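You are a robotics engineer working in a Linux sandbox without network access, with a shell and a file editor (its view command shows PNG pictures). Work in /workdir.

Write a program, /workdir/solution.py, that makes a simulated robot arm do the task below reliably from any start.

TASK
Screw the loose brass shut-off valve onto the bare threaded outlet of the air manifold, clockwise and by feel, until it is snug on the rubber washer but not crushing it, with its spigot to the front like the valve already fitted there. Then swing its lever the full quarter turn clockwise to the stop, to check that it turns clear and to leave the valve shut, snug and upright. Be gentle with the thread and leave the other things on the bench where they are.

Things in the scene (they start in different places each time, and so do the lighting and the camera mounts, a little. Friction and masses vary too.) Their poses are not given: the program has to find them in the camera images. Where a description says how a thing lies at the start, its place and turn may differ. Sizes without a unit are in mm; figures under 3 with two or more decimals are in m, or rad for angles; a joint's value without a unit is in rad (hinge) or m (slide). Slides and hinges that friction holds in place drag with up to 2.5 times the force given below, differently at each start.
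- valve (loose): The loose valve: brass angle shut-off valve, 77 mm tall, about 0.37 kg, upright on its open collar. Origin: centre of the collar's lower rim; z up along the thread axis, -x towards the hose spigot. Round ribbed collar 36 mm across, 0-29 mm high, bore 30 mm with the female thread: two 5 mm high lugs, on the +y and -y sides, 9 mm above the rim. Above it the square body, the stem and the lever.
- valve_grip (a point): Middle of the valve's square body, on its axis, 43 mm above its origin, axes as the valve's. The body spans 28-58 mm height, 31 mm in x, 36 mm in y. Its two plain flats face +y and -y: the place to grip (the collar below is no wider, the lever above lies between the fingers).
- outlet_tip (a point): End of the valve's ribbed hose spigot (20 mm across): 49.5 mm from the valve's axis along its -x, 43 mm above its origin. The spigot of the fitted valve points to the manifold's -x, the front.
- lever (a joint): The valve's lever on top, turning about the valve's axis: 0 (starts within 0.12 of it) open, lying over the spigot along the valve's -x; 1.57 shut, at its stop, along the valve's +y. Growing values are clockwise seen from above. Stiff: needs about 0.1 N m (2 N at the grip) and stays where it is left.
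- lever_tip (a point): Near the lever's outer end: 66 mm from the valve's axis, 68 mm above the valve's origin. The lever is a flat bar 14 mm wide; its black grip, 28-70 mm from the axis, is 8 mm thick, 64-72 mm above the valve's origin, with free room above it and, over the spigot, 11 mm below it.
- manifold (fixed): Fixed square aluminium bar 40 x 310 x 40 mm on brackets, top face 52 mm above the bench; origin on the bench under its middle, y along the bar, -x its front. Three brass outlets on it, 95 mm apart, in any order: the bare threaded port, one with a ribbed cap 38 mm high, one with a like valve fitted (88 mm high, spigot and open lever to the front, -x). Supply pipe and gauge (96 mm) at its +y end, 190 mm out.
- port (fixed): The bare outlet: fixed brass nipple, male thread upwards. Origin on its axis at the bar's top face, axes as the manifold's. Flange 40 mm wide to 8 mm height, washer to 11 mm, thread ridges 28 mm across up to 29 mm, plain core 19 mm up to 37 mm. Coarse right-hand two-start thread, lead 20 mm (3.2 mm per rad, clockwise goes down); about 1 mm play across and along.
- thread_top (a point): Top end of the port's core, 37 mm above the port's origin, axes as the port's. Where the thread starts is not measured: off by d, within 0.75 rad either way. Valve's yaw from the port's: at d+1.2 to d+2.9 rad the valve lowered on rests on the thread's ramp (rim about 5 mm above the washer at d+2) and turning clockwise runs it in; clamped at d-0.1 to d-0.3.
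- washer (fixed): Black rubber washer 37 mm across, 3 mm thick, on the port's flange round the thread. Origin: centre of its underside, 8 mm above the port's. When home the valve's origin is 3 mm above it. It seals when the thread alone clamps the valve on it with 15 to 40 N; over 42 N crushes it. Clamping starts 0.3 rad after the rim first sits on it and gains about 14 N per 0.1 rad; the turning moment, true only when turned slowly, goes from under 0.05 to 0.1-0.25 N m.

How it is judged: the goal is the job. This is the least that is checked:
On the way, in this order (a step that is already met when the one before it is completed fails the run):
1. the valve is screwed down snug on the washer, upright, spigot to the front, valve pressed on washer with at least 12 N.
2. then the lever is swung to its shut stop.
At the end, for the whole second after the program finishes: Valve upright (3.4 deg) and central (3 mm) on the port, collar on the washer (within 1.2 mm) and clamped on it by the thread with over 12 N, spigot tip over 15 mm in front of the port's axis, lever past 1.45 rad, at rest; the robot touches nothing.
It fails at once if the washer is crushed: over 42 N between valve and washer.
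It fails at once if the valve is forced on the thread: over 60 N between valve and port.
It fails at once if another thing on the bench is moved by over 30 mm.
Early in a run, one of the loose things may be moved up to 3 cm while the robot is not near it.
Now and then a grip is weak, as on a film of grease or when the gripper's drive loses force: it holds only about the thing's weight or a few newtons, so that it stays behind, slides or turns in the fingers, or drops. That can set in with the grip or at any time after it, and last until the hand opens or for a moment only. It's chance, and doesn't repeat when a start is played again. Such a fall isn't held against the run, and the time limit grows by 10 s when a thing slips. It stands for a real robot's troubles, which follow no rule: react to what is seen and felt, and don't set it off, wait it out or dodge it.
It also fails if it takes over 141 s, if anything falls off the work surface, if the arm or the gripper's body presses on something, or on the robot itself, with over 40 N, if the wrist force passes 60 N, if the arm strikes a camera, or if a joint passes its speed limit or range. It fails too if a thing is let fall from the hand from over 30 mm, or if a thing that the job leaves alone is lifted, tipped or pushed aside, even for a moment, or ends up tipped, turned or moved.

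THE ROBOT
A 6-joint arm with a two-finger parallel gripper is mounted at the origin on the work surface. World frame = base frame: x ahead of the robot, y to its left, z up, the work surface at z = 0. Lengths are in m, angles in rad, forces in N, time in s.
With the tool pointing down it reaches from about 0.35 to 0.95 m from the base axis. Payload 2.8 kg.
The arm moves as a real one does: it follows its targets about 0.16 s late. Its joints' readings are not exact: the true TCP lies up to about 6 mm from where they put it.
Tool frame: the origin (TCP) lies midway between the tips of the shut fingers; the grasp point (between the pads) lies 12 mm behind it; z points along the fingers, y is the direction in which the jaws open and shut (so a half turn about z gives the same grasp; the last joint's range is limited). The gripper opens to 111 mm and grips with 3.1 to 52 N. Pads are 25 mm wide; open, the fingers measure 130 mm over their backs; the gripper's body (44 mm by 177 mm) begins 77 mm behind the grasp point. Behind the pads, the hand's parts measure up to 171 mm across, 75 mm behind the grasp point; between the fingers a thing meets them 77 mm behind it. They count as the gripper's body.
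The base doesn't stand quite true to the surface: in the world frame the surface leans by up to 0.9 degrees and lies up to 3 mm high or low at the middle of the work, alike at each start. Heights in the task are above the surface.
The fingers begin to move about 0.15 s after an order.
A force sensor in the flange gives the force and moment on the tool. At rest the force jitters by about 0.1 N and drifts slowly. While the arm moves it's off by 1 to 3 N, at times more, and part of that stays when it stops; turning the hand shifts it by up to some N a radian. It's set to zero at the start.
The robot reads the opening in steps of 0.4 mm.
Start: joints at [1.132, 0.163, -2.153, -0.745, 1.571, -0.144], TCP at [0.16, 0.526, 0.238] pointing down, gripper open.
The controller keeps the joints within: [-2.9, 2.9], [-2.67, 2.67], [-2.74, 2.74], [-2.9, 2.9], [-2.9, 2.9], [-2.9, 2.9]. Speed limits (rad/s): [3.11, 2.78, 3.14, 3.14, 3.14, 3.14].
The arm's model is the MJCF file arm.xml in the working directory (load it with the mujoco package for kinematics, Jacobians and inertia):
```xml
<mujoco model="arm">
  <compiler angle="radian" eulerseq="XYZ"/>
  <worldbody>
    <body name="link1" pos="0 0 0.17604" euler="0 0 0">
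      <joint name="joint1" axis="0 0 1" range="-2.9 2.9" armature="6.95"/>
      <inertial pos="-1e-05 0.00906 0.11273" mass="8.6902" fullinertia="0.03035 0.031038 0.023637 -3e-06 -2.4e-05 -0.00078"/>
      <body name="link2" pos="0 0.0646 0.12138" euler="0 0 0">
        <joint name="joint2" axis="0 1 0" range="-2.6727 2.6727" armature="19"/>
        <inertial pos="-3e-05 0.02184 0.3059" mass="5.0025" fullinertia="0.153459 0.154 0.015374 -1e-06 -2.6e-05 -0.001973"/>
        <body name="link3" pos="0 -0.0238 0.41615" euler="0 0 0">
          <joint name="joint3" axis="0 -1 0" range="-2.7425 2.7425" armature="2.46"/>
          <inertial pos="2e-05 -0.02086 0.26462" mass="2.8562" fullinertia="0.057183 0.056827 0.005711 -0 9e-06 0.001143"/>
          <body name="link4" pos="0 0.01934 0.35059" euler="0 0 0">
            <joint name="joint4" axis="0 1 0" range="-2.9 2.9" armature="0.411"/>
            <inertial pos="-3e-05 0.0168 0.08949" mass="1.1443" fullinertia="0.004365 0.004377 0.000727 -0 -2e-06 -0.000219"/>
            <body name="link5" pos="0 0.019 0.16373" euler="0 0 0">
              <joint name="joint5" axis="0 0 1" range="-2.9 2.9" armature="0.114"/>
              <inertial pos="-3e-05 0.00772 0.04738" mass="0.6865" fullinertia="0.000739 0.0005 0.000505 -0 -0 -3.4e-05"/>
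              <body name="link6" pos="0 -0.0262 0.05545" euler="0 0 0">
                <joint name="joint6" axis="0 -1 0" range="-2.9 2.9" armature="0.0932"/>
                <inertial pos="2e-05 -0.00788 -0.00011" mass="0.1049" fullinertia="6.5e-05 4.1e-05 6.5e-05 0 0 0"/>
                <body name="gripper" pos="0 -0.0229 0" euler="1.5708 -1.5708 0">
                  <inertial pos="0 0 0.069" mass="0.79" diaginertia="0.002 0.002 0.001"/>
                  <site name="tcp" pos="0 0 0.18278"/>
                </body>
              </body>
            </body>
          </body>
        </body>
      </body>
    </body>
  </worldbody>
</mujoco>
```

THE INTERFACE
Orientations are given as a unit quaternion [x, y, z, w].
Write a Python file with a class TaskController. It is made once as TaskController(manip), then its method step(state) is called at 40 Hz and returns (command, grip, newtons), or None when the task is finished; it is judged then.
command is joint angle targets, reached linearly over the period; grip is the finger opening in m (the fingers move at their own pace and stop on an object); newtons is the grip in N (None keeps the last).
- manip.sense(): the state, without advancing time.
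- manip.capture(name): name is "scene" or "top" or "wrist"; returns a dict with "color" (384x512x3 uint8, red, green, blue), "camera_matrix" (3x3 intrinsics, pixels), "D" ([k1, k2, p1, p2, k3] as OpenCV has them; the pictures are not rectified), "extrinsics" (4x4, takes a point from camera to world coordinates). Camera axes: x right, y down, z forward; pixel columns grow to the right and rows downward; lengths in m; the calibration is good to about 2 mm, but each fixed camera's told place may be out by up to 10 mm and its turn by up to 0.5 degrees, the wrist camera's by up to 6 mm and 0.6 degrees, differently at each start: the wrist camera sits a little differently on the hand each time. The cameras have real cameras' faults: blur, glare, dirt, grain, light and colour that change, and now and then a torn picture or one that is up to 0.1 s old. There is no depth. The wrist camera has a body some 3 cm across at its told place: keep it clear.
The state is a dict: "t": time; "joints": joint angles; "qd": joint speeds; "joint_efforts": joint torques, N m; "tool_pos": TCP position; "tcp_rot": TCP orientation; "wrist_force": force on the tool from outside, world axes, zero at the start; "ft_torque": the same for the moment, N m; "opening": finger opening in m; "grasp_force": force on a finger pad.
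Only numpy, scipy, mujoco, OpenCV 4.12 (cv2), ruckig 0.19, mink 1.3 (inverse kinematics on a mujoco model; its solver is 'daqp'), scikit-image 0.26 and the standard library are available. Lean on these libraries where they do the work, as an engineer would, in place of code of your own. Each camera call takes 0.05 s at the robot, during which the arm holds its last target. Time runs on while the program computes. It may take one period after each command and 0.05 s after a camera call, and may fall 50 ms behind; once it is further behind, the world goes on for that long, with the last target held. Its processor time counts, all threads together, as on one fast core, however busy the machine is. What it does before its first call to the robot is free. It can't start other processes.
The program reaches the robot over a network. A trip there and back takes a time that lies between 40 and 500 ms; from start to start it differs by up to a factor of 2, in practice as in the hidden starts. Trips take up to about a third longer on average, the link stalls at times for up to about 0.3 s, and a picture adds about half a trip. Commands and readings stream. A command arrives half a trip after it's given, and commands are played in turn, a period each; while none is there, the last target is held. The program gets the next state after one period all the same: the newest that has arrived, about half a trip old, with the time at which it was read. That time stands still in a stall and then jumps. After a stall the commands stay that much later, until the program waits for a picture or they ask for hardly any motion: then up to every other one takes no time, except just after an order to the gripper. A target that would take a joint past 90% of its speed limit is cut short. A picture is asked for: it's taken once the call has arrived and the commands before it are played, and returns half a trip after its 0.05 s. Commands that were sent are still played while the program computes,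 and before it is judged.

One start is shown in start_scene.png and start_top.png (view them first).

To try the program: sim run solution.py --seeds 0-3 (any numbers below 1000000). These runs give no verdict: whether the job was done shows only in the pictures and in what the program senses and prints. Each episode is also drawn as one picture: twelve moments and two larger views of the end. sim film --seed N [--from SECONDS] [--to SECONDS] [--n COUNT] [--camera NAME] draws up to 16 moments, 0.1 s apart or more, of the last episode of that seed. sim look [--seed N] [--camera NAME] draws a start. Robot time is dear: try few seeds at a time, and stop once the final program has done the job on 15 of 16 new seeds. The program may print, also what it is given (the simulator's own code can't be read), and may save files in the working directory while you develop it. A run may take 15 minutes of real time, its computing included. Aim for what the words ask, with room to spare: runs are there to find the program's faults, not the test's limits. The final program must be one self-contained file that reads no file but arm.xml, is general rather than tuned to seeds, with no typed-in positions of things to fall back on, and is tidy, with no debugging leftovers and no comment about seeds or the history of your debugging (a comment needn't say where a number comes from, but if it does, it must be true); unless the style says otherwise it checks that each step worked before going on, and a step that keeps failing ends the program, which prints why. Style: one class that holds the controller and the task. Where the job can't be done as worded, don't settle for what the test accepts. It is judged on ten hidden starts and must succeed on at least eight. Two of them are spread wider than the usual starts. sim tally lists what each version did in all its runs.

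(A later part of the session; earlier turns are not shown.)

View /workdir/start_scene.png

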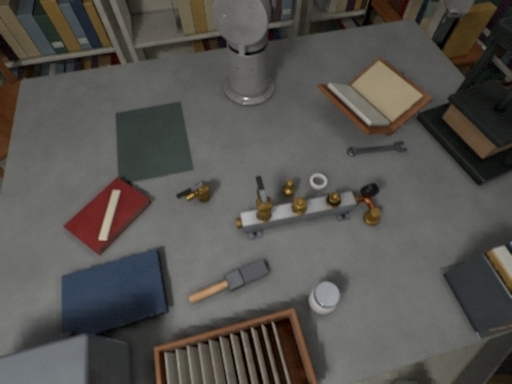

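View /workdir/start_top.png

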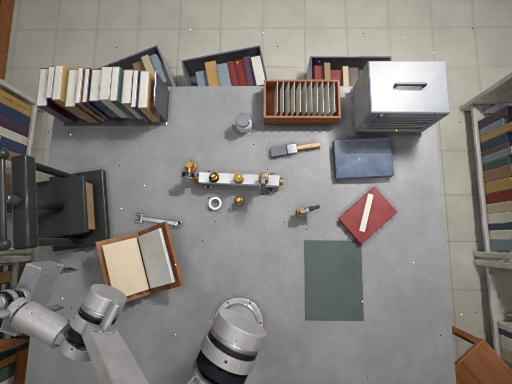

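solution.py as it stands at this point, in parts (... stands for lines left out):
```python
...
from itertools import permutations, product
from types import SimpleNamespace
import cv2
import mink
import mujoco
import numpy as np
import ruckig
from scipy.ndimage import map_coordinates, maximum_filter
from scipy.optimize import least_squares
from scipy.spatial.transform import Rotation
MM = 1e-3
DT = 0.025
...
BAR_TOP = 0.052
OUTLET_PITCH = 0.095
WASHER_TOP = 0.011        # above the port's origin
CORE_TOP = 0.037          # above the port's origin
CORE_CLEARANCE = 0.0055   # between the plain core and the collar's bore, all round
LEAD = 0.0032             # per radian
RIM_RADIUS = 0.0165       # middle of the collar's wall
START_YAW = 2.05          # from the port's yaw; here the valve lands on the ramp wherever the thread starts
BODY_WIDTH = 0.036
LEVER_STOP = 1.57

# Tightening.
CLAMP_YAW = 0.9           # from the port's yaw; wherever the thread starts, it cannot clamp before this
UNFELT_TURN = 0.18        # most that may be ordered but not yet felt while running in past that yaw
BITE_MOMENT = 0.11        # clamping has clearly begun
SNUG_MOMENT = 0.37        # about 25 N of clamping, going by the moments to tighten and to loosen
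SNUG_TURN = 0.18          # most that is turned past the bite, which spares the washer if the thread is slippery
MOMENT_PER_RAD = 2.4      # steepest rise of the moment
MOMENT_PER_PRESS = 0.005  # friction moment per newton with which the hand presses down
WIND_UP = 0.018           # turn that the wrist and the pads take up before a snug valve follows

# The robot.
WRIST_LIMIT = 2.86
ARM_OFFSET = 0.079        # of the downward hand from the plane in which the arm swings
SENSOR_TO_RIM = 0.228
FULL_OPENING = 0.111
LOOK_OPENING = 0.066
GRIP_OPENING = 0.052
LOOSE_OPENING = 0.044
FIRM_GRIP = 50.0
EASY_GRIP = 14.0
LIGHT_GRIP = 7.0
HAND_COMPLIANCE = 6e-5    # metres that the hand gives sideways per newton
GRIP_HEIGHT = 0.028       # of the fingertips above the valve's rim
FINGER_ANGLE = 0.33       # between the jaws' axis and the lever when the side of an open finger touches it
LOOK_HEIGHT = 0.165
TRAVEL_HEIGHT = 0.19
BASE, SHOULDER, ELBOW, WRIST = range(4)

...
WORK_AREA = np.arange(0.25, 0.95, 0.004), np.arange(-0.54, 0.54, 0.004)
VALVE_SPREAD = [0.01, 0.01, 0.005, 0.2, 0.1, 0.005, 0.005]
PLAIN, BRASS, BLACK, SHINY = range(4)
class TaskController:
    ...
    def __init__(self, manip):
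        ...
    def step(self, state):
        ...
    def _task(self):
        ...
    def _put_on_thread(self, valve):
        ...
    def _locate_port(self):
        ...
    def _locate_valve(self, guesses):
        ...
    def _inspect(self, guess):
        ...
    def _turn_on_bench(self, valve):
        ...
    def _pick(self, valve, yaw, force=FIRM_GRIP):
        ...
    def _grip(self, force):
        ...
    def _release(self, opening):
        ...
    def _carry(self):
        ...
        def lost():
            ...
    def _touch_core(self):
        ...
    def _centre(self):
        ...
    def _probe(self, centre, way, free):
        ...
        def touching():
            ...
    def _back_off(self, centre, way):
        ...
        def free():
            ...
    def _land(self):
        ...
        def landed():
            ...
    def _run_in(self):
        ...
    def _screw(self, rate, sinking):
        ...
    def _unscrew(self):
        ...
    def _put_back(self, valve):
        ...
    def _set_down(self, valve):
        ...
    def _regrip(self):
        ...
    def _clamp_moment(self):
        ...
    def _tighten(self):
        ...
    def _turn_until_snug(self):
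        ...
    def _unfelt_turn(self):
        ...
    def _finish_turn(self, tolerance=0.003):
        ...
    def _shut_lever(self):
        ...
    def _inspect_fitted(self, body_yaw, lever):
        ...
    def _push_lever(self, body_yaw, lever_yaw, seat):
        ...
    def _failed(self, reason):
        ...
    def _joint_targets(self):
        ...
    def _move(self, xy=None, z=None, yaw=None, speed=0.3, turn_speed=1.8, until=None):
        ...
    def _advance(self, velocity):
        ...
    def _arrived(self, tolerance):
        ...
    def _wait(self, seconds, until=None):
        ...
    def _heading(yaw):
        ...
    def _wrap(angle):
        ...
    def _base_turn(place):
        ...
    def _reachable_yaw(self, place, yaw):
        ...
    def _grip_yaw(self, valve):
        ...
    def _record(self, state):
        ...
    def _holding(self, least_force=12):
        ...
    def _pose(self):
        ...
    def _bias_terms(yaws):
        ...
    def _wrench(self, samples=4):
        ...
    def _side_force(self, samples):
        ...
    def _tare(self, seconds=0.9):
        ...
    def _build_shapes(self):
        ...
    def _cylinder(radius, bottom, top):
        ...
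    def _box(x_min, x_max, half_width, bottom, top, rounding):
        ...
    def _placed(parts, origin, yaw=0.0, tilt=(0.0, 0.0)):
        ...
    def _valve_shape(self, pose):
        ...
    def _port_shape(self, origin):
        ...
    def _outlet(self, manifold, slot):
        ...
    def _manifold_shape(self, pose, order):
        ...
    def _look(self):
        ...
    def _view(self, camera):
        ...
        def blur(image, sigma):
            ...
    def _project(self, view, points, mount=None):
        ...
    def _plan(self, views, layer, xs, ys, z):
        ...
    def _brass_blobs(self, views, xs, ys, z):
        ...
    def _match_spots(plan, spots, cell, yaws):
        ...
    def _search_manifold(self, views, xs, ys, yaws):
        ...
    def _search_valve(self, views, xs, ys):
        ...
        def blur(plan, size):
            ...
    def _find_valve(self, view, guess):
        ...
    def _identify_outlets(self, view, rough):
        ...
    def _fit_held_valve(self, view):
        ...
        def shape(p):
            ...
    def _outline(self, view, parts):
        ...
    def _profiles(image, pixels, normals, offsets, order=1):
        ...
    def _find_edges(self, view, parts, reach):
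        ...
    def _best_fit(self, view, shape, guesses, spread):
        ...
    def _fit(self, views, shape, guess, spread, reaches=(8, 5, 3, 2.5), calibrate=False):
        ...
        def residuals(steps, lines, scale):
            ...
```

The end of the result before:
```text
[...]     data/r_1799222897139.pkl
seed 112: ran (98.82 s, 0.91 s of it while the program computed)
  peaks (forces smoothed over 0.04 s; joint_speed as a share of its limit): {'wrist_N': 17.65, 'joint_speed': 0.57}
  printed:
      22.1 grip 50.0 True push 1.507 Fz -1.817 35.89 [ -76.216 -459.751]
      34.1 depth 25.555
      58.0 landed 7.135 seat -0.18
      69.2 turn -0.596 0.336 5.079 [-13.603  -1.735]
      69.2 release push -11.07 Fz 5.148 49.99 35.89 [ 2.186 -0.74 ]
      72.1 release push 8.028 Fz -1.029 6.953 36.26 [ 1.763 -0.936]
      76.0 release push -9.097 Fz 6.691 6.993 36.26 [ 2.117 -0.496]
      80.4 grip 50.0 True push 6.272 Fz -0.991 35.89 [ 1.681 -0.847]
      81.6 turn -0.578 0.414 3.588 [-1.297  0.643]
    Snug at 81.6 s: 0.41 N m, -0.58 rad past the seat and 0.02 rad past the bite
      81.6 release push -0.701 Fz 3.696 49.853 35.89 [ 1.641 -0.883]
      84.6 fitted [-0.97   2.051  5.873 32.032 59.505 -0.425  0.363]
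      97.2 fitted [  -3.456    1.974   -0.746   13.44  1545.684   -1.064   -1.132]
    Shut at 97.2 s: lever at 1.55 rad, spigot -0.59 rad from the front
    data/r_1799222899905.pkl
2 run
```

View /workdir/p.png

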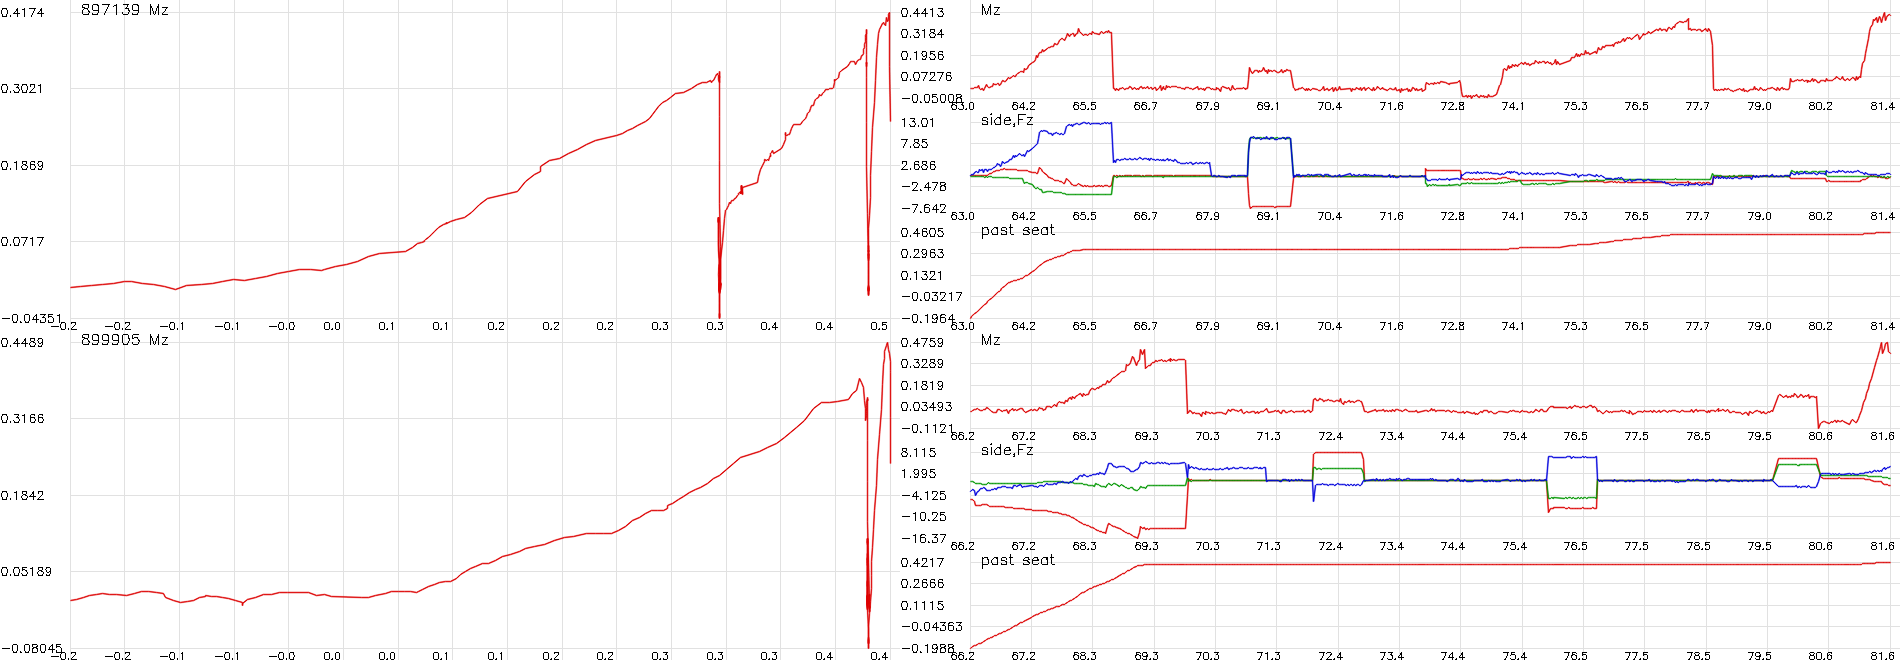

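```bash
cd /workdir && sed -i 's/^HAND_COMPLIANCE = 6e-5    #/HAND_COMPLIANCE = 4.5e-5  #/' solution.py && sed -n 500,640p solution.py && sim run solution.py --seeds 115-118 | grep -v drawn
```

```text

    # ------------------------------------------------------------------ moving

    def _joint_targets(self):
        """Inverse kinematics for the target.

        The big joints stick and jump on tiny moves. Those listed as idle are therefore told to be where they are,
        so that their drives build up no force, and the other joints make up for them. Without the shoulder the
        height is left to itself.
        """
        self.tcp_task.set_position_cost([1.0, 1.0, float(SHOULDER not in self.idle_joints)])
        idle = []
        if self.idle_joints:
            angles = self.arm.q
            angles[self.idle_joints] = np.array(self.state["joints"])[self.idle_joints]
            self.arm.update(angles)
            idle = [mink.DofFreezingTask(self.arm.model, self.idle_joints)]
        pointing_down = mink.SO3.from_z_radians(self.target[3]) @ mink.SO3.from_x_radians(np.pi)
        self.tcp_task.set_target(mink.SE3.from_rotation_and_translation(pointing_down, self.target[:3]))
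        for _ in range(6):
            change = mink.solve_ik(self.arm, [self.tcp_task], 1.0, "daqp", damping=1e-9, constraints=idle)
            self.arm.integrate_inplace(change, 1.0)
            if np.abs(change).max() < 1e-4:
                break
        return self.arm.q

    def _move(self, xy=None, z=None, yaw=None, speed=0.3, turn_speed=1.8, until=None):
        """Go straight to a pose; return True if `until` cut the move short."""
        start, goal = self.target.copy(), self.target.copy()
        for part, value in ((slice(0, 2), xy), (2, z), (3, yaw)):
            if value is not None:
                goal[part] = value
        length, angle = np.linalg.norm((goal - start)[:3]), abs(goal[3] - start[3])
        limits = ruckig.InputParameter(1)
        limits.current_position, limits.target_position = [0.0], [1.0]
        limits.max_velocity = [1 / max(length / speed, angle / turn_speed, 1e-3)]
        limits.max_acceleration = [1 / max(length / 0.8, angle / 4.0, 1e-3)]
        limits.max_jerk = [6 * limits.max_acceleration[0]]
        path = ruckig.Trajectory(1)
        ruckig.Ruckig(1).calculate(limits, path)
        for t in np.arange(DT, path.duration + DT, DT):
            self.target = start + (goal - start) * path.at_time(min(t, path.duration))[0][0]
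            yield
            if until and until():
                return True
        return False

    def _advance(self, velocity):
        """One period of motion by feel; none while the link has stalled and nothing new is felt."""
        if self.stale_ticks < 4:
            self.target = self.target + DT * np.array(velocity)
        yield

    def _arrived(self, tolerance):
        return np.linalg.norm((self._pose() - self.target)[:3]) < tolerance

    def _wait(self, seconds, until=None):
        for _ in range(round(seconds / DT)):
            yield
            if until and until():
                return True
        return False

    @staticmethod
    def _heading(yaw):
        return np.array([np.cos(yaw), np.sin(yaw)])

    @staticmethod
    def _wrap(angle):
        return (angle + np.pi) % (2 * np.pi) - np.pi

    @staticmethod
    def _base_turn(place):
        """First joint's angle with the hand over `place`; the last joint's is this less the hand's yaw."""
        return np.arctan2(place[1], place[0]) - np.arcsin(ARM_OFFSET / np.hypot(place[0], place[1]))

    def _reachable_yaw(self, place, yaw):
        base = self._base_turn(place)
        return np.clip(yaw, base - WRIST_LIMIT, base + WRIST_LIMIT)

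    def _grip_yaw(self, valve):
        base = self._base_turn(valve)
        return self._reachable_yaw(valve, base + self._wrap(valve[3] - base))

    # ------------------------------------------------------------------ feeling

    def _record(self, state):
        fresh = self.state is None or state["t"] > self.state["t"]
        self.stale_ticks = 0 if fresh else self.stale_ticks + 1
        self.state = state
        if fresh:
            x_axis = Rotation.from_quat(state["tcp_rot"]).apply([1, 0, 0])
            rough_yaw = state["joints"][0] - state["joints"][5]
            yaw = rough_yaw + self._wrap(np.arctan2(x_axis[1], x_axis[0]) - rough_yaw)
            self.history.append(np.r_[state["tool_pos"], yaw, state["wrist_force"], state["ft_torque"]])

    def _holding(self, least_force=12):
        return abs(self.state["opening"] - BODY_WIDTH) < 0.004 and self.state["grasp_force"] > least_force

    def _pose(self):
        return self.history[-1][:4]

    @staticmethod
    def _bias_terms(yaws):
        return np.c_[np.ones_like(yaws), np.cos(yaws), np.sin(yaws)]

    def _wrench(self, samples=4):
        recent = np.array(self.history[-samples:])
        return (recent[:, 4:] - self._bias_terms(recent[:, 3]) @ self.bias).mean(0)

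    def _side_force(self, samples):
        """Level force at the valve's rim, taken from the moment, which is the steadier reading."""
        wrench = self._wrench(samples)
        return np.array([-wrench[4], wrench[3]]) / SENSOR_TO_RIM

    def _tare(self, seconds=0.9):
        yield from self._wait(seconds)
        self.bias[0] += self._wrench(10)

    # ------------------------------------------------------------------ shapes

    def _build_shapes(self):
        """Convex parts (vertices, finish), listed from the bottom up."""
        cylinder, box = self._cylinder, self._box
        spigot = cylinder(9.1, 15, 49)[:, ::-1] * [-1, 1, 1] + [0, 0, 0.043]
        self.flange_parts = [(cylinder(20.3, 0, 8), BRASS), (cylinder(18.5, 8, 11), BLACK)]
        self.port_parts = self.flange_parts + [
            (cylinder(13.4, 11, 23), BRASS), (cylinder(9.5, 23, 32), BRASS), (cylinder(6.5, 36.9, 37), SHINY)]
        self.cap_parts = [(cylinder(20, 0, 8), BRASS), (cylinder(18, 8, 32), BRASS)]
        self.body_parts = [
            (cylinder(17.4, 0, 29), BRASS), (spigot, BRASS), (box(-14.5, 14.5, 17.55, 28, 58, 2), BRASS)]
        self.lever_parts = [
            (box(-30, 7.6, 7, 66, 70, 0.3), PLAIN), (cylinder(6.5, 70, 77), PLAIN),
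            (box(-70, -29.8, 6.75, 64, 72, 2.5), BLACK)]

    @staticmethod
    def _cylinder(radius, bottom, top):
        angles = np.linspace(0, 2 * np.pi, 32, endpoint=False)
        return MM * np.array([(radius * np.cos(a), radius * np.sin(a), z) for z in (bottom, top) for a in angles])

    @staticmethod
seed 115: ran (85.58 s, 0.72 s of it while the program computed)
  peaks (forces smoothed over 0.04 s; joint_speed as a share of its limit): {'wrist_N': 10.66, 'joint_speed': 0.57}
  printed:
    Snug at 69.2 s: 0.37 N m, 0.40 rad past the seat and 0.11 rad past the bite
    Shut at 84.1 s: lever at 1.57 rad, spigot -0.22 rad from the front
seed 116: ran (124.25 s, 0.85 s of it while the program computed)
  peaks (forces smoothed over 0.04 s; joint_speed as a share of its limit): {'wrist_N': 18.91, 'joint_speed': 0.57}
  printed:
    Retrying at 48.0 s: the valve does not come to rest on the thread's ramp
    Snug at 109.1 s: 0.36 N m, 0.28 rad past the seat and 0.17 rad past the bite
    Shut at 122.8 s: lever at 1.56 rad, spigot -0.56 rad from the front
seed 117: ran (126.83 s, 0.91 s of it while the program computed)
  peaks (forces smoothed over 0.04 s; joint_speed as a share of its limit): {'wrist_N': 14.26, 'joint_speed': 0.57}
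  printed:
    Retrying at 42.9 s: the core is not felt where it should be
    Snug at 110.5 s: 0.38 N m, 0.29 rad past the seat and 0.13 rad past the bite
    Shut at 125.3 s: lever at 1.57 rad, spigot -0.66 rad from the front
seed 118: ran (92.18 s, 0.74 s of it while the program computed)
  peaks (forces smoothed over 0.04 s; joint_speed as a share of its limit): {'wrist_N': 13.67, 'joint_speed': 0.57}
  printed:
    Retrying at 73.0 s: the valve is not surely snug
    Snug at 76.5 s: 0.39 N m, 0.47 rad past the seat and 0.18 rad past the bite
    Shut at 90.8 s: lever at 1.58 rad, spigot 0.46 rad from the front
4 run
```

```bash
cd /workdir && sim film --seed 116 --from 26 --to 49 --n 16 --camera wrist; sim film --seed 117 --from 26 --to 44 --n 16 --camera wrist
```

```text
picture: /workdir/pics/part_8_116.png
picture: /workdir/pics/part_9_117.png
```

View /workdir/pics/part_8_116.png

View /workdir/pics/part_9_117.png

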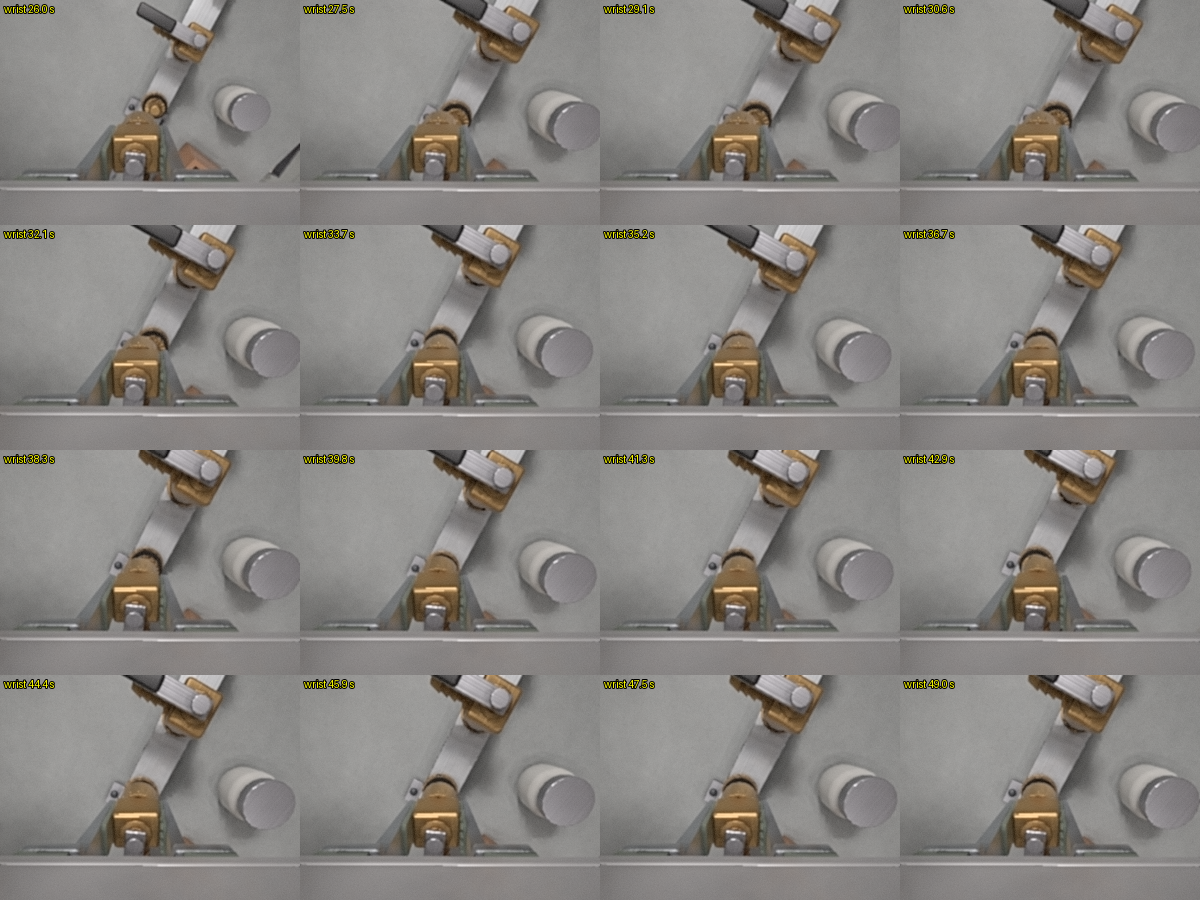

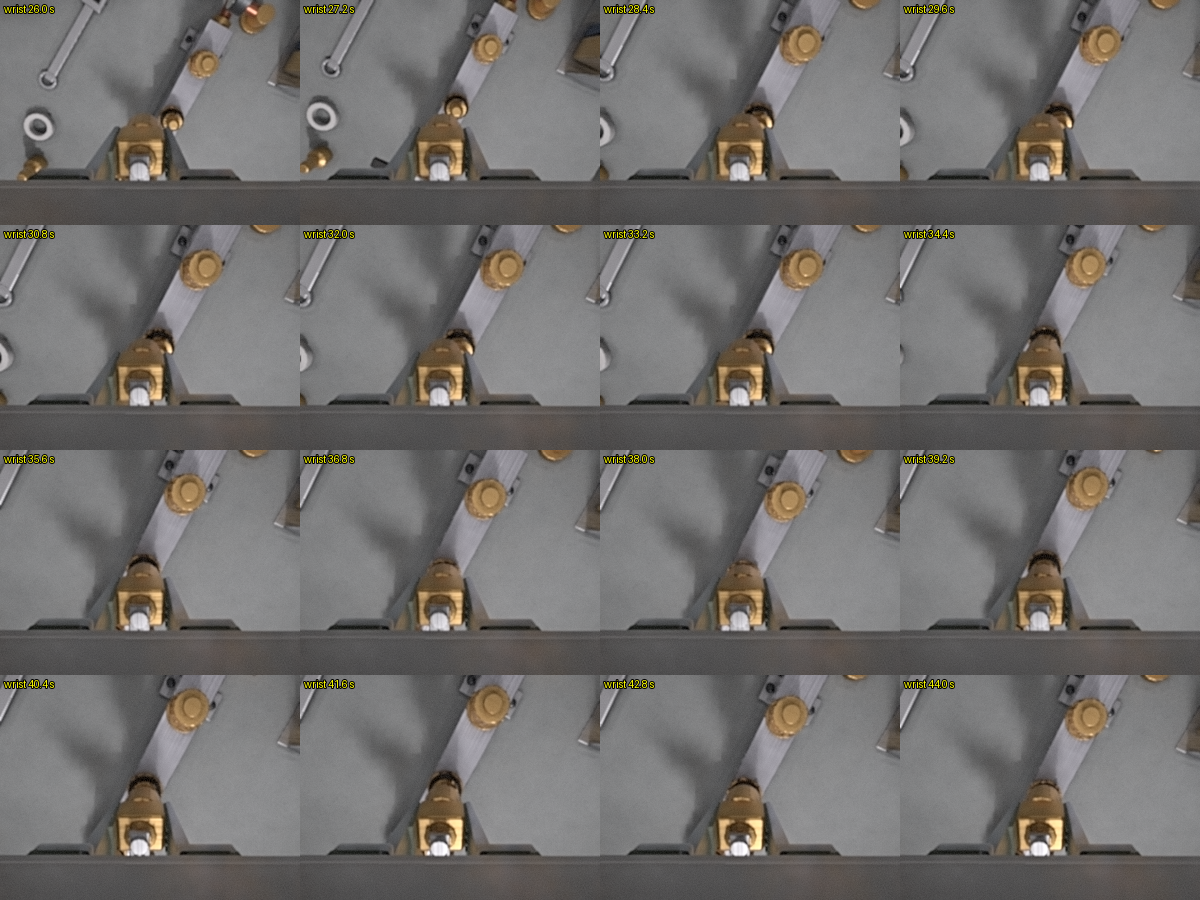

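```bash
cd /workdir && sim run solution.py --seeds 119-122 | grep -v drawn
```

```text
seed 119: ran (86.18 s, 0.74 s of it while the program computed)
  peaks (forces smoothed over 0.04 s; joint_speed as a share of its limit): {'wrist_N': 8.56, 'joint_speed': 0.57}
  printed:
    Snug at 70.5 s: 0.37 N m, 0.27 rad past the seat and 0.13 rad past the bite
    Shut at 84.7 s: lever at 1.56 rad, spigot -0.73 rad from the front
seed 120: ran (79.98 s, 0.7 s of it while the program computed)
  peaks (forces smoothed over 0.04 s; joint_speed as a share of its limit): {'wrist_N': 7.86, 'joint_speed': 0.59}
  printed:
    Snug at 64.9 s: 0.38 N m, 0.29 rad past the seat and 0.15 rad past the bite
    Shut at 78.5 s: lever at 1.56 rad, spigot -0.60 rad from the front
seed 121: ran (97.68 s, 0.71 s of it while the program computed)
  peaks (forces smoothed over 0.04 s; joint_speed as a share of its limit): {'wrist_N': 15.81, 'joint_speed': 0.58}
  printed:
    Snug at 80.4 s: 0.40 N m, 0.43 rad past the seat and 0.15 rad past the bite
    Shut at 96.2 s: lever at 1.57 rad, spigot -0.37 rad from the front
seed 122: ran (80.74 s, 0.72 s of it while the program computed)
  peaks (forces smoothed over 0.04 s; joint_speed as a share of its limit): {'wrist_N': 8.87, 'joint_speed': 0.57}
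  printed:
    Snug at 65.7 s: 0.39 N m, 0.33 rad past the seat and 0.11 rad past the bite
    Shut at 79.3 s: lever at 1.56 rad, spigot -0.32 rad from the front
4 run
```

```bash
cd /workdir && sim run solution.py --seeds 123-126 | grep -v drawn; ls -t pics | head -12
```

```text
seed 123: ran (89.26 s, 0.71 s of it while the program computed)
  peaks (forces smoothed over 0.04 s; joint_speed as a share of its limit): {'wrist_N': 15.16, 'joint_speed': 0.57}
  printed:
    Snug at 73.1 s: 0.34 N m, 0.41 rad past the seat and 0.17 rad past the bite
    Shut at 87.8 s: lever at 1.58 rad, spigot -0.10 rad from the front
seed 124: ran (127.15 s, 1.8 s of it while the program computed)
  peaks (forces smoothed over 0.04 s; joint_speed as a share of its limit): {'wrist_N': 13.91, 'joint_speed': 0.58}
  printed:
    Retrying at 44.0 s: the core is not felt where it should be
    Snug at 111.2 s: 0.37 N m, 0.40 rad past the seat and 0.15 rad past the bite
    Shut at 125.6 s: lever at 1.55 rad, spigot -0.45 rad from the front
seed 125: ran (82.18 s, 0.71 s of it while the program computed)
  peaks (forces smoothed over 0.04 s; joint_speed as a share of its limit): {'wrist_N': 9.74, 'joint_speed': 0.57}
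  printed:
    Snug at 67.1 s: 0.39 N m, 0.26 rad past the seat and 0.07 rad past the bite
    Shut at 80.7 s: lever at 1.56 rad, spigot -0.70 rad from the front
seed 126: ran (84.83 s, 0.72 s of it while the program computed)
  peaks (forces smoothed over 0.04 s; joint_speed as a share of its limit): {'wrist_N': 9.12, 'joint_speed': 0.58}
  printed:
    Snug at 67.5 s: 0.37 N m, 0.33 rad past the seat and 0.18 rad past the bite
    Shut at 83.3 s: lever at 1.59 rad, spigot 0.61 rad from the front
4 run
film_99_126.png
film_99_125.png
film_99_124.png
film_99_123.png
film_95_122.png
film_95_121.png
film_95_120.png
film_95_119.png
part_9_117.png
part_8_116.png
film_91_118.png
film_91_117.png
```

```bash
cd /workdir && sim film --seed 124 --from 30 --to 46 --n 16 --camera wrist; sim run solution.py --seeds 127-130 | grep -v drawn; sim tally | tail -12
python - <<'E'
import cv2,glob,numpy as np,os
ims=[]
for s in range(115,131):
    f=max(glob.glob(f'/workdir/pics/film_*_{s}.png'),key=os.path.getmtime);im=cv2.imread(f)[675:,:600]
    ims.append(cv2.putText(cv2.resize(im[60:400,80:520],None,fx=1.05,fy=1.05),str(s),(5,25),0,.8,(0,255,255),2))
cv2.imwrite('/workdir/m.png',np.vstack([np.hstack(ims[i:i+4]) for i in range(0,16,4)]))
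E
```

View /workdir/m.png

```text
picture: /workdir/pics/part_10_124.png
seed 127: ran (80.57 s, 0.71 s of it while the program computed)
  peaks (forces smoothed over 0.04 s; joint_speed as a share of its limit): {'wrist_N': 9.34, 'joint_speed': 0.61}
  printed:
    Snug at 64.1 s: 0.39 N m, 0.29 rad past the seat and 0.17 rad past the bite
    Shut at 79.2 s: lever at 1.56 rad, spigot 0.05 rad from the front
seed 128: ran (90.85 s, 0.68 s of it while the program computed)
  peaks (forces smoothed over 0.04 s; joint_speed as a share of its limit): {'wrist_N': 14.4, 'joint_speed': 0.57}
  printed:
    Snug at 73.8 s: 0.36 N m, 0.34 rad past the seat and 0.18 rad past the bite
    Shut at 89.3 s: lever at 1.59 rad, spigot 0.65 rad from the front
seed 129: ran (89.26 s, 0.71 s of it while the program computed)
  peaks (forces smoothed over 0.04 s; joint_speed as a share of its limit): {'wrist_N': 13.19, 'joint_speed': 0.57}
  printed:
    Snug at 72.5 s: 0.31 N m, 0.38 rad past the seat and 0.18 rad past the bite
    Shut at 87.7 s: lever at 1.58 rad, spigot 0.06 rad from the front
seed 130: ran (85.09 s, 0.71 s of it while the program computed)
  peaks (forces smoothed over 0.04 s; joint_speed as a share of its limit): {'wrist_N': 10.17, 'joint_speed': 0.59}
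  printed:
    Snug at 69.2 s: 0.37 N m, 0.45 rad past the seat and 0.12 rad past the bite
    Shut at 83.6 s: lever at 1.54 rad, spigot -0.62 rad from the front
4 run
version 13, dev/logged.py: 4 runs, on seeds 2,9-11; peak wrist force 13 N, highest fall 0 mm, largest shift of a thing to be left alone 0 mm
version 14, solution.py: 4 runs, on seeds 100-103; peak wrist force 47 N, highest fall 0 mm, largest shift of a thing to be left alone 0 mm
version 15, dev/logged.py: 2 runs, on seeds 102-103; peak wrist force 20 N, highest fall 7 mm, largest shift of a thing to be left alone 0 mm
version 16, dev/logged.py: 2 runs, on seeds 102-103; peak wrist force 34 N, highest fall 0 mm, largest shift of a thing to be left alone 0 mm
version 17, dev/logged.py: 4 runs, on seeds 103-106; peak wrist force 18 N, highest fall 0 mm, largest shift of a thing to be left alone 0 mm
version 18, solution.py: 4 runs, on seeds 107-110; peak wrist force 22 N, highest fall 0 mm, largest shift of a thing to be left alone 0 mm
version 19, dev/logged.py: 1 runs, on seeds 107; peak wrist force 22 N, highest fall 0 mm, largest shift of a thing to be left alone 0 mm
version 20, dev/logged.py: 2 runs, on seeds 102,107; peak wrist force 17 N, highest fall 0 mm, largest shift of a thing to be left alone 0 mm
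version 21, solution.py: 4 runs, on seeds 111-114; peak wrist force 17 N, highest fall 0 mm, largest shift of a thing to be left alone 0 mm
version 22, dev/logged2.py: 2 runs, on seeds 110,113; peak wrist force 31 N, highest fall 0 mm, largest shift of a thing to be left alone 0 mm
version 23, dev/logged3.py: 2 runs, on seeds 4,112; peak wrist force 18 N, highest fall 0 mm, largest shift of a thing to be left alone 0 mm
version 24, solution.py as it stands: 16 runs, on seeds 115-130; peak wrist force 19 N, highest fall 0 mm, largest shift of a thing to be left alone 0 mm
```

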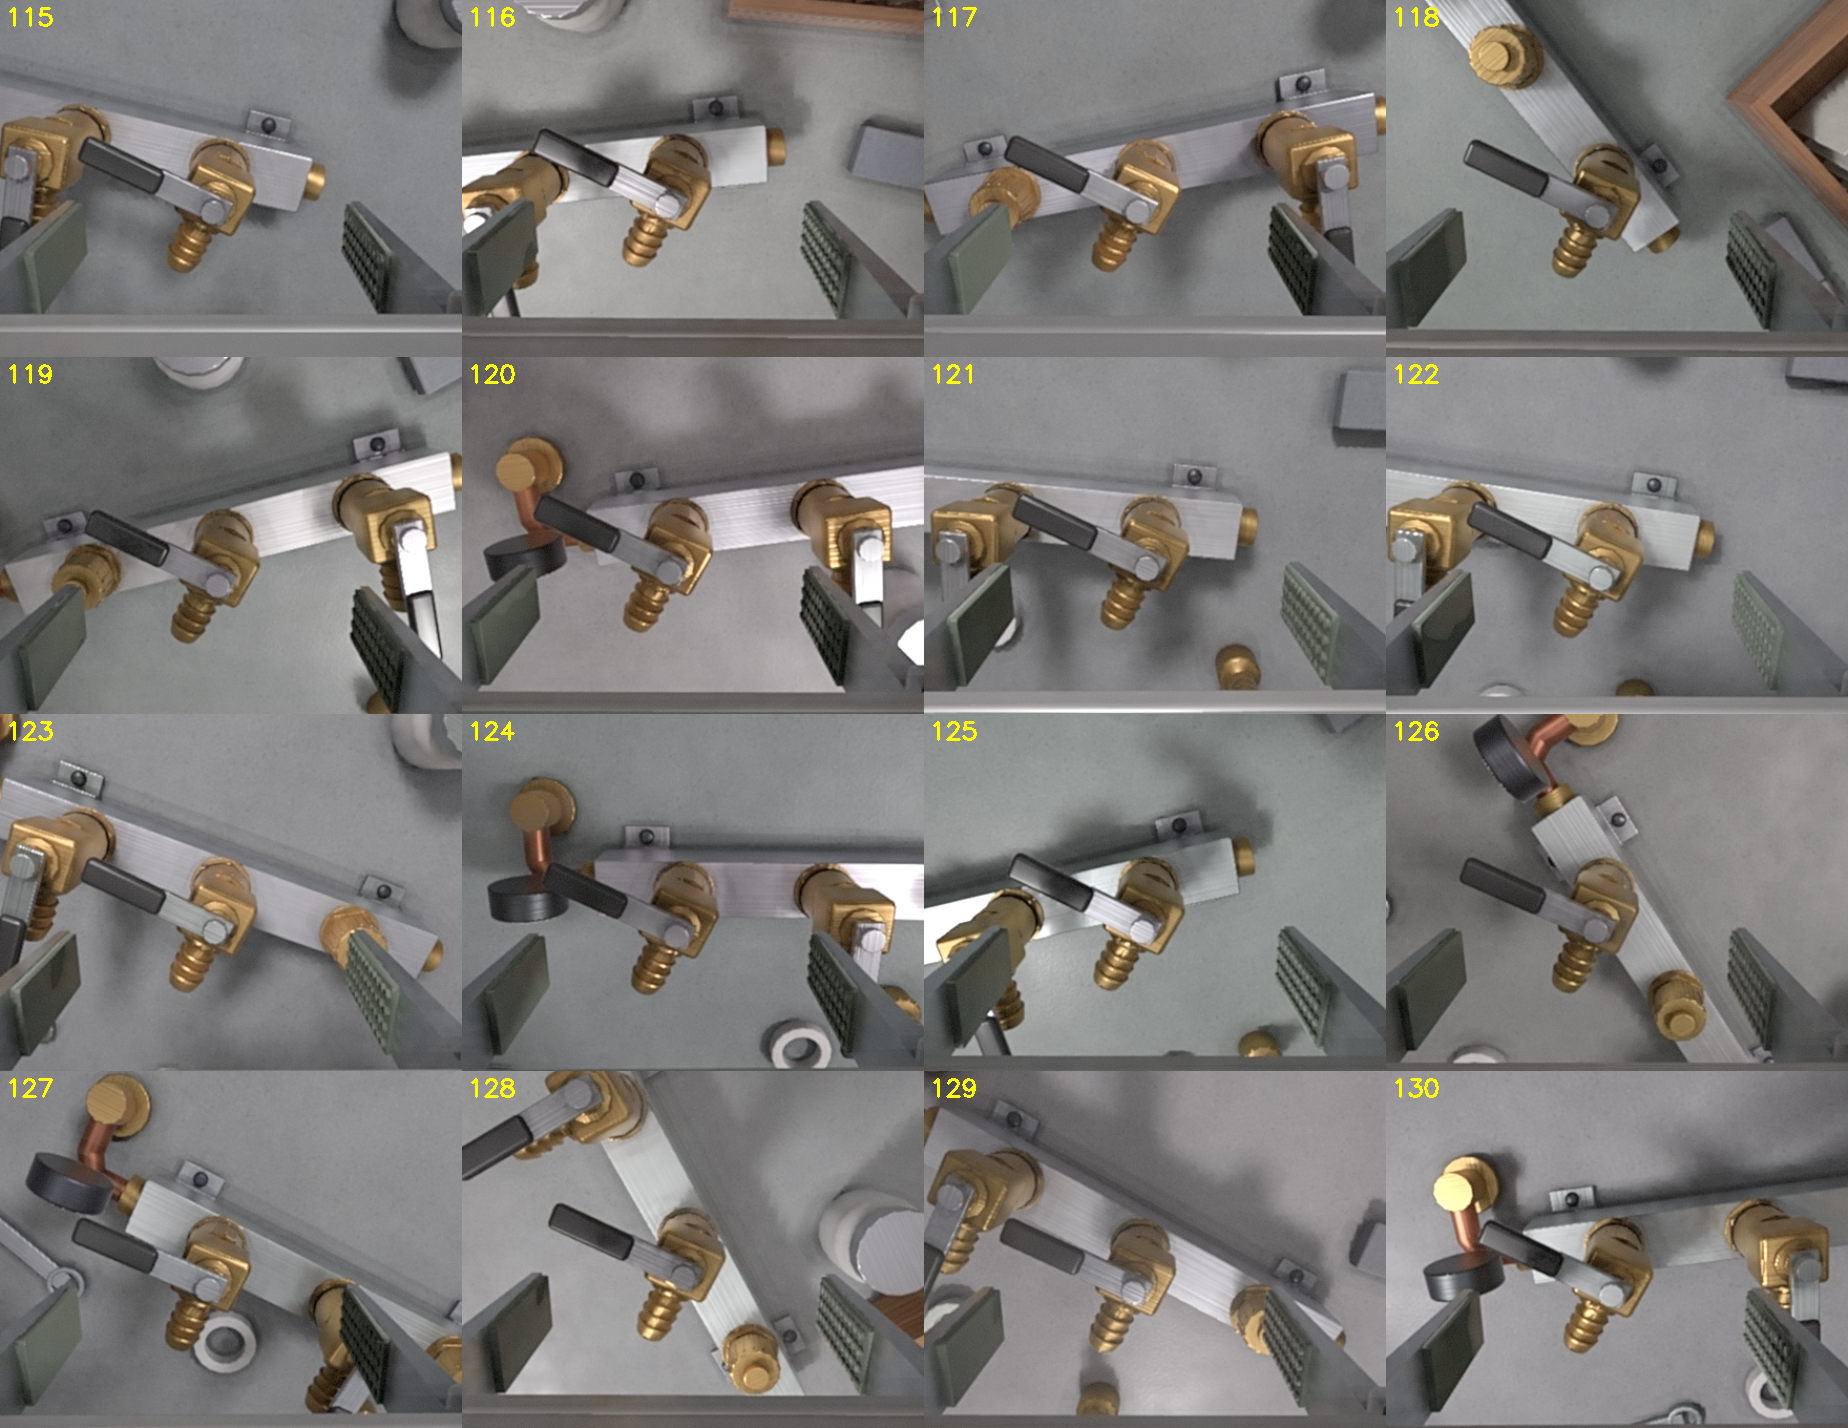

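View /workdir/pics/part_10_124.png

```bash
cd /workdir && cp solution.py dev/v24.py && sed -i 's/# steepest rise of the moment/# rise of the moment that is allowed for when stopping/' solution.py && python - <<'E'
import ast
print('same code:',ast.dump(ast.parse(open('solution.py').read()))==ast.dump(ast.parse(open('dev/v24.py').read())))
E
sim tally | tail -2; grep -nE 'seed|note|debug|open\(' solution.py; awk 'length>120' solution.py; sed -n 14,60p solution.py; sed -n 718,790p solution.py
```

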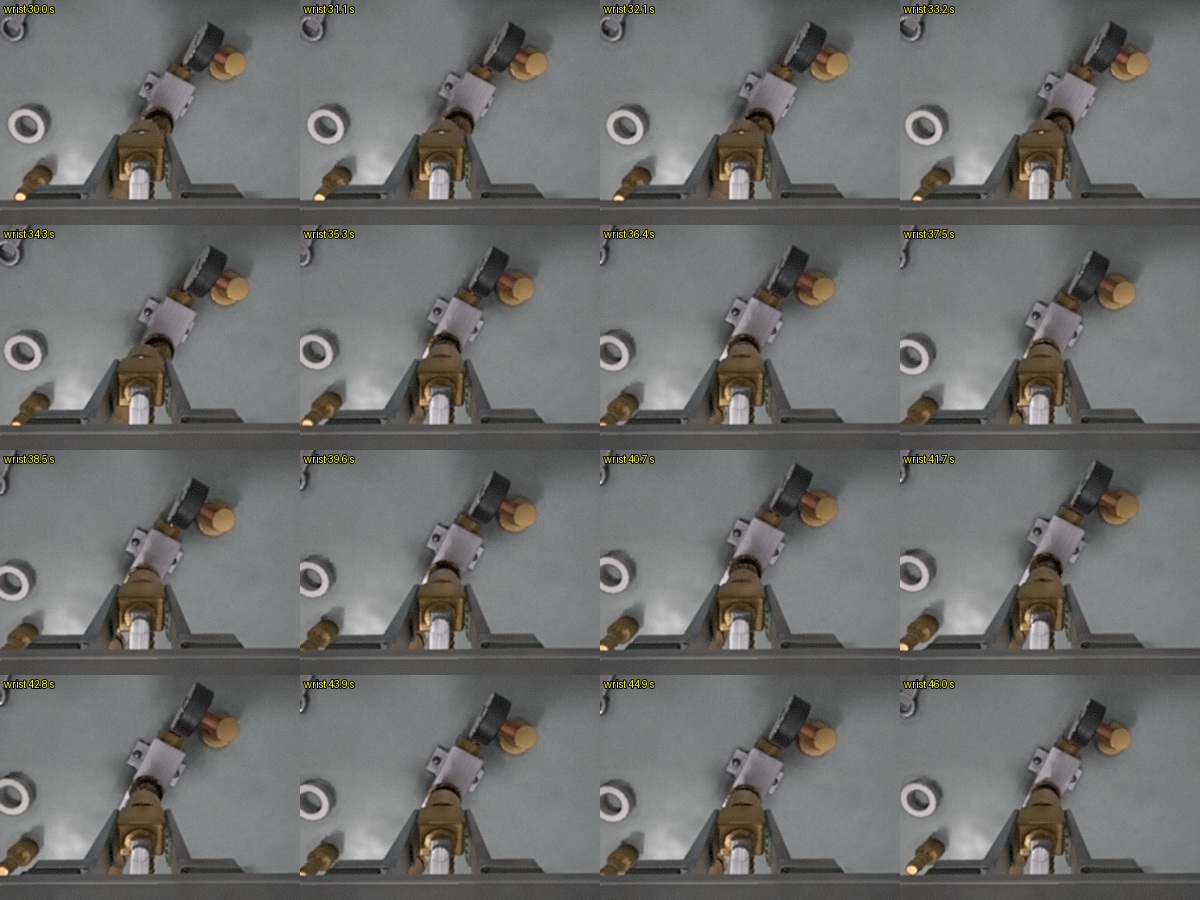

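```text
same code: True
version 24, solution.py: 16 runs, on seeds 115-130; peak wrist force 19 N, highest fall 0 mm, largest shift of a thing to be left alone 0 mm
The program as it stands hasn't run.
MM = 1e-3
DT = 0.025

# The things.
BAR_TOP = 0.052
OUTLET_PITCH = 0.095
WASHER_TOP = 0.011        # above the port's origin
CORE_TOP = 0.037          # above the port's origin
CORE_CLEARANCE = 0.0055   # between the plain core and the collar's bore, all round
LEAD = 0.0032             # per radian
RIM_RADIUS = 0.0165       # middle of the collar's wall
START_YAW = 2.05          # from the port's yaw; here the valve lands on the ramp wherever the thread starts
BODY_WIDTH = 0.036
LEVER_STOP = 1.57

# Tightening.
CLAMP_YAW = 0.9           # from the port's yaw; wherever the thread starts, it cannot clamp before this
UNFELT_TURN = 0.18        # most that may be ordered but not yet felt while running in past that yaw
BITE_MOMENT = 0.11        # clamping has clearly begun
SNUG_MOMENT = 0.37        # about 25 N of clamping, going by the moments to tighten and to loosen
SNUG_TURN = 0.18          # most that is turned past the bite, which spares the washer if the thread is slippery
MOMENT_PER_RAD = 2.4      # rise of the moment that is allowed for when stopping
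MOMENT_PER_PRESS = 0.005  # friction moment per newton with which the hand presses down
WIND_UP = 0.018           # turn that the wrist and the pads take up before a snug valve follows

# The robot.
WRIST_LIMIT = 2.86
ARM_OFFSET = 0.079        # of the downward hand from the plane in which the arm swings
SENSOR_TO_RIM = 0.228
FULL_OPENING = 0.111
LOOK_OPENING = 0.066
GRIP_OPENING = 0.052
LOOSE_OPENING = 0.044
FIRM_GRIP = 50.0
EASY_GRIP = 14.0
LIGHT_GRIP = 7.0
HAND_COMPLIANCE = 4.5e-5  # metres that the hand gives sideways per newton
GRIP_HEIGHT = 0.028       # of the fingertips above the valve's rim
FINGER_ANGLE = 0.33       # between the jaws' axis and the lever when the side of an open finger touches it
LOOK_HEIGHT = 0.165
TRAVEL_HEIGHT = 0.19
BASE, SHOULDER, ELBOW, WRIST = range(4)

# Seeing. A valve's pose is (x, y, z, yaw, lever angle, tilt about x, tilt about y).
WORK_AREA = np.arange(0.25, 0.95, 0.004), np.arange(-0.54, 0.54, 0.004)
VALVE_SPREAD = [0.01, 0.01, 0.005, 0.2, 0.1, 0.005, 0.005]
PLAIN, BRASS, BLACK, SHINY = range(4)
    @staticmethod
    def _match_spots(plan, spots, cell, yaws):
        """Sum of a plan over a pattern of (x, y, weight) spots, for each yaw and place of the pattern."""
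        scores = np.zeros((len(yaws), *plan.shape), np.float32)
        for score, c, s in zip(scores, np.cos(yaws), np.sin(yaws)):
            for x, y, weight in spots:
                shift = np.array([[1, 0, -(s * x + c * y) / cell], [0, 1, -(c * x - s * y) / cell]])
                score += weight * cv2.warpAffine(plan, shift, plan.shape[::-1])
        return scores

    def _search_manifold(self, views, xs, ys, yaws):
        """Rough pose from its brass: three outlets, the end plug and the supply pipe's elbow."""
        cell = xs[1] - xs[0]
        outlets = [(0, slot * OUTLET_PITCH, 1) for slot in (-1, 0, 1)]
        ends = [(0, -0.163, 0.7), (0.05, 0.19, 0.7)]
        scores = (self._match_spots(self._brass_blobs(views, xs, ys, 0.075), outlets, cell, yaws)
                  + self._match_spots(self._brass_blobs(views, xs, ys, 0.035), ends, cell, yaws))
        k, i, j = np.unravel_index(scores.argmax(), scores.shape)
        return np.array([xs[i], ys[j], BAR_TOP, yaws[k]])

    def _search_valve(self, views, xs, ys):
        """Rough poses, best first, of brass blobs off the manifold that have a black grip beside them."""
        def blur(plan, size):
            return cv2.GaussianBlur(plan, (0, 0), size / cell)

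        cell, yaws = xs[1] - xs[0], np.arange(-np.pi, np.pi, np.pi / 24)
        grip = [(x, y, w / 3) for x in (-0.035, -0.049, -0.063) for y, w in ((0, 1), (-0.016, -0.5), (0.016, -0.5))]
        levers = [self._match_spots(blur(self._plan([view], "black", xs, ys, 0.069), 0.003), grip, cell, yaws)
                  for view in views]
        lever = np.sqrt((np.maximum(levers[0], 0) + 0.02) * (np.maximum(levers[-1], 0) + 0.02))
        # Two cameras see the bench alike except around tall things, which the hand should keep away from.
        shades = [np.log(self._plan([view], "grey", xs, ys, 0) + 0.05) for view in views]
        difference = shades[0] - shades[-1]
        tall = blur(abs(difference - blur(difference, 0.04)), 0.07)
        blobs = [self._brass_blobs([view], xs, ys, 0.04) for view in views]
        brass = np.sqrt((blobs[0] + 0.1) * (blobs[-1] + 0.1)) - 0.1
        score = brass * lever.max(0) / (1 + (tall / 0.18) ** 6)
        score[np.hypot(xs[:, None], ys[None]) > 0.92] = 0
        dx, dy = xs[:, None] - self.manifold[0], ys[None] - self.manifold[1]
        c, s = self._heading(self.manifold[3])
        across, along = c * dx + s * dy, c * dy - s * dx
        score[(abs(across + 0.01) < 0.065) & (abs(along) < 0.18)] = 0
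        score[(abs(across - 0.025) < 0.08) & (abs(along - 0.19) < 0.055)] = 0
        peaks = np.argwhere((score == maximum_filter(score, int(0.06 / cell))) & (score > 1e-4))
        peaks = sorted(peaks, key=lambda peak: -score[tuple(peak)])[:3]
        return [np.array([xs[i], ys[j], 0, yaws[lever[:, i, j].argmax()], 0, 0, 0]) for i, j in peaks]

    def _find_valve(self, view, guess):
        """The valve's pose near the guess, and its support, from one wrist view."""
        grid = np.arange(-0.1, 0.1, 0.002)
        xs, ys = guess[0] + grid, guess[1] + grid
        valve, support = self._best_fit(view, self._valve_shape, [guess, *self._search_valve([view], xs, ys)],
                                        VALVE_SPREAD)
        if support > 0.5:
            return valve, support
        # The black grip may not stand out from a dark ground: try every yaw at the nearest brass.
        nearness = np.exp(-0.5 * (grid / 0.05) ** 2)
        blobs = self._brass_blobs([view], xs, ys, 0.045) * np.outer(nearness, nearness)
        i, j = np.unravel_index(blobs.argmax(), blobs.shape)
        turned = [[xs[i], ys[j], 0, yaw, 0, 0, 0] for yaw in np.arange(-np.pi, np.pi, 0.2)]
        return self._best_fit(view, self._valve_shape, [valve, *turned], VALVE_SPREAD)

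    def _identify_outlets(self, view, rough):
        """The manifold's pose and the port's origin, for the order of outlets that fits the view best."""
        best = None
        for order in permutations((-1, 0, 1)):
            pose, support = self._fit([view], lambda p: self._manifold_shape(p, order), rough,
                                      [0.01, 0.01, 0.003, 0.05], (8, 4))
            port = self._outlet(pose, order[0])
            score = support + 0.5 * self._fit([view], self._port_shape, port, [0.002] * 3, (3,))[1]
            if best is None or score > best[0]:
                best = score, pose, port
        return best[1:]
```

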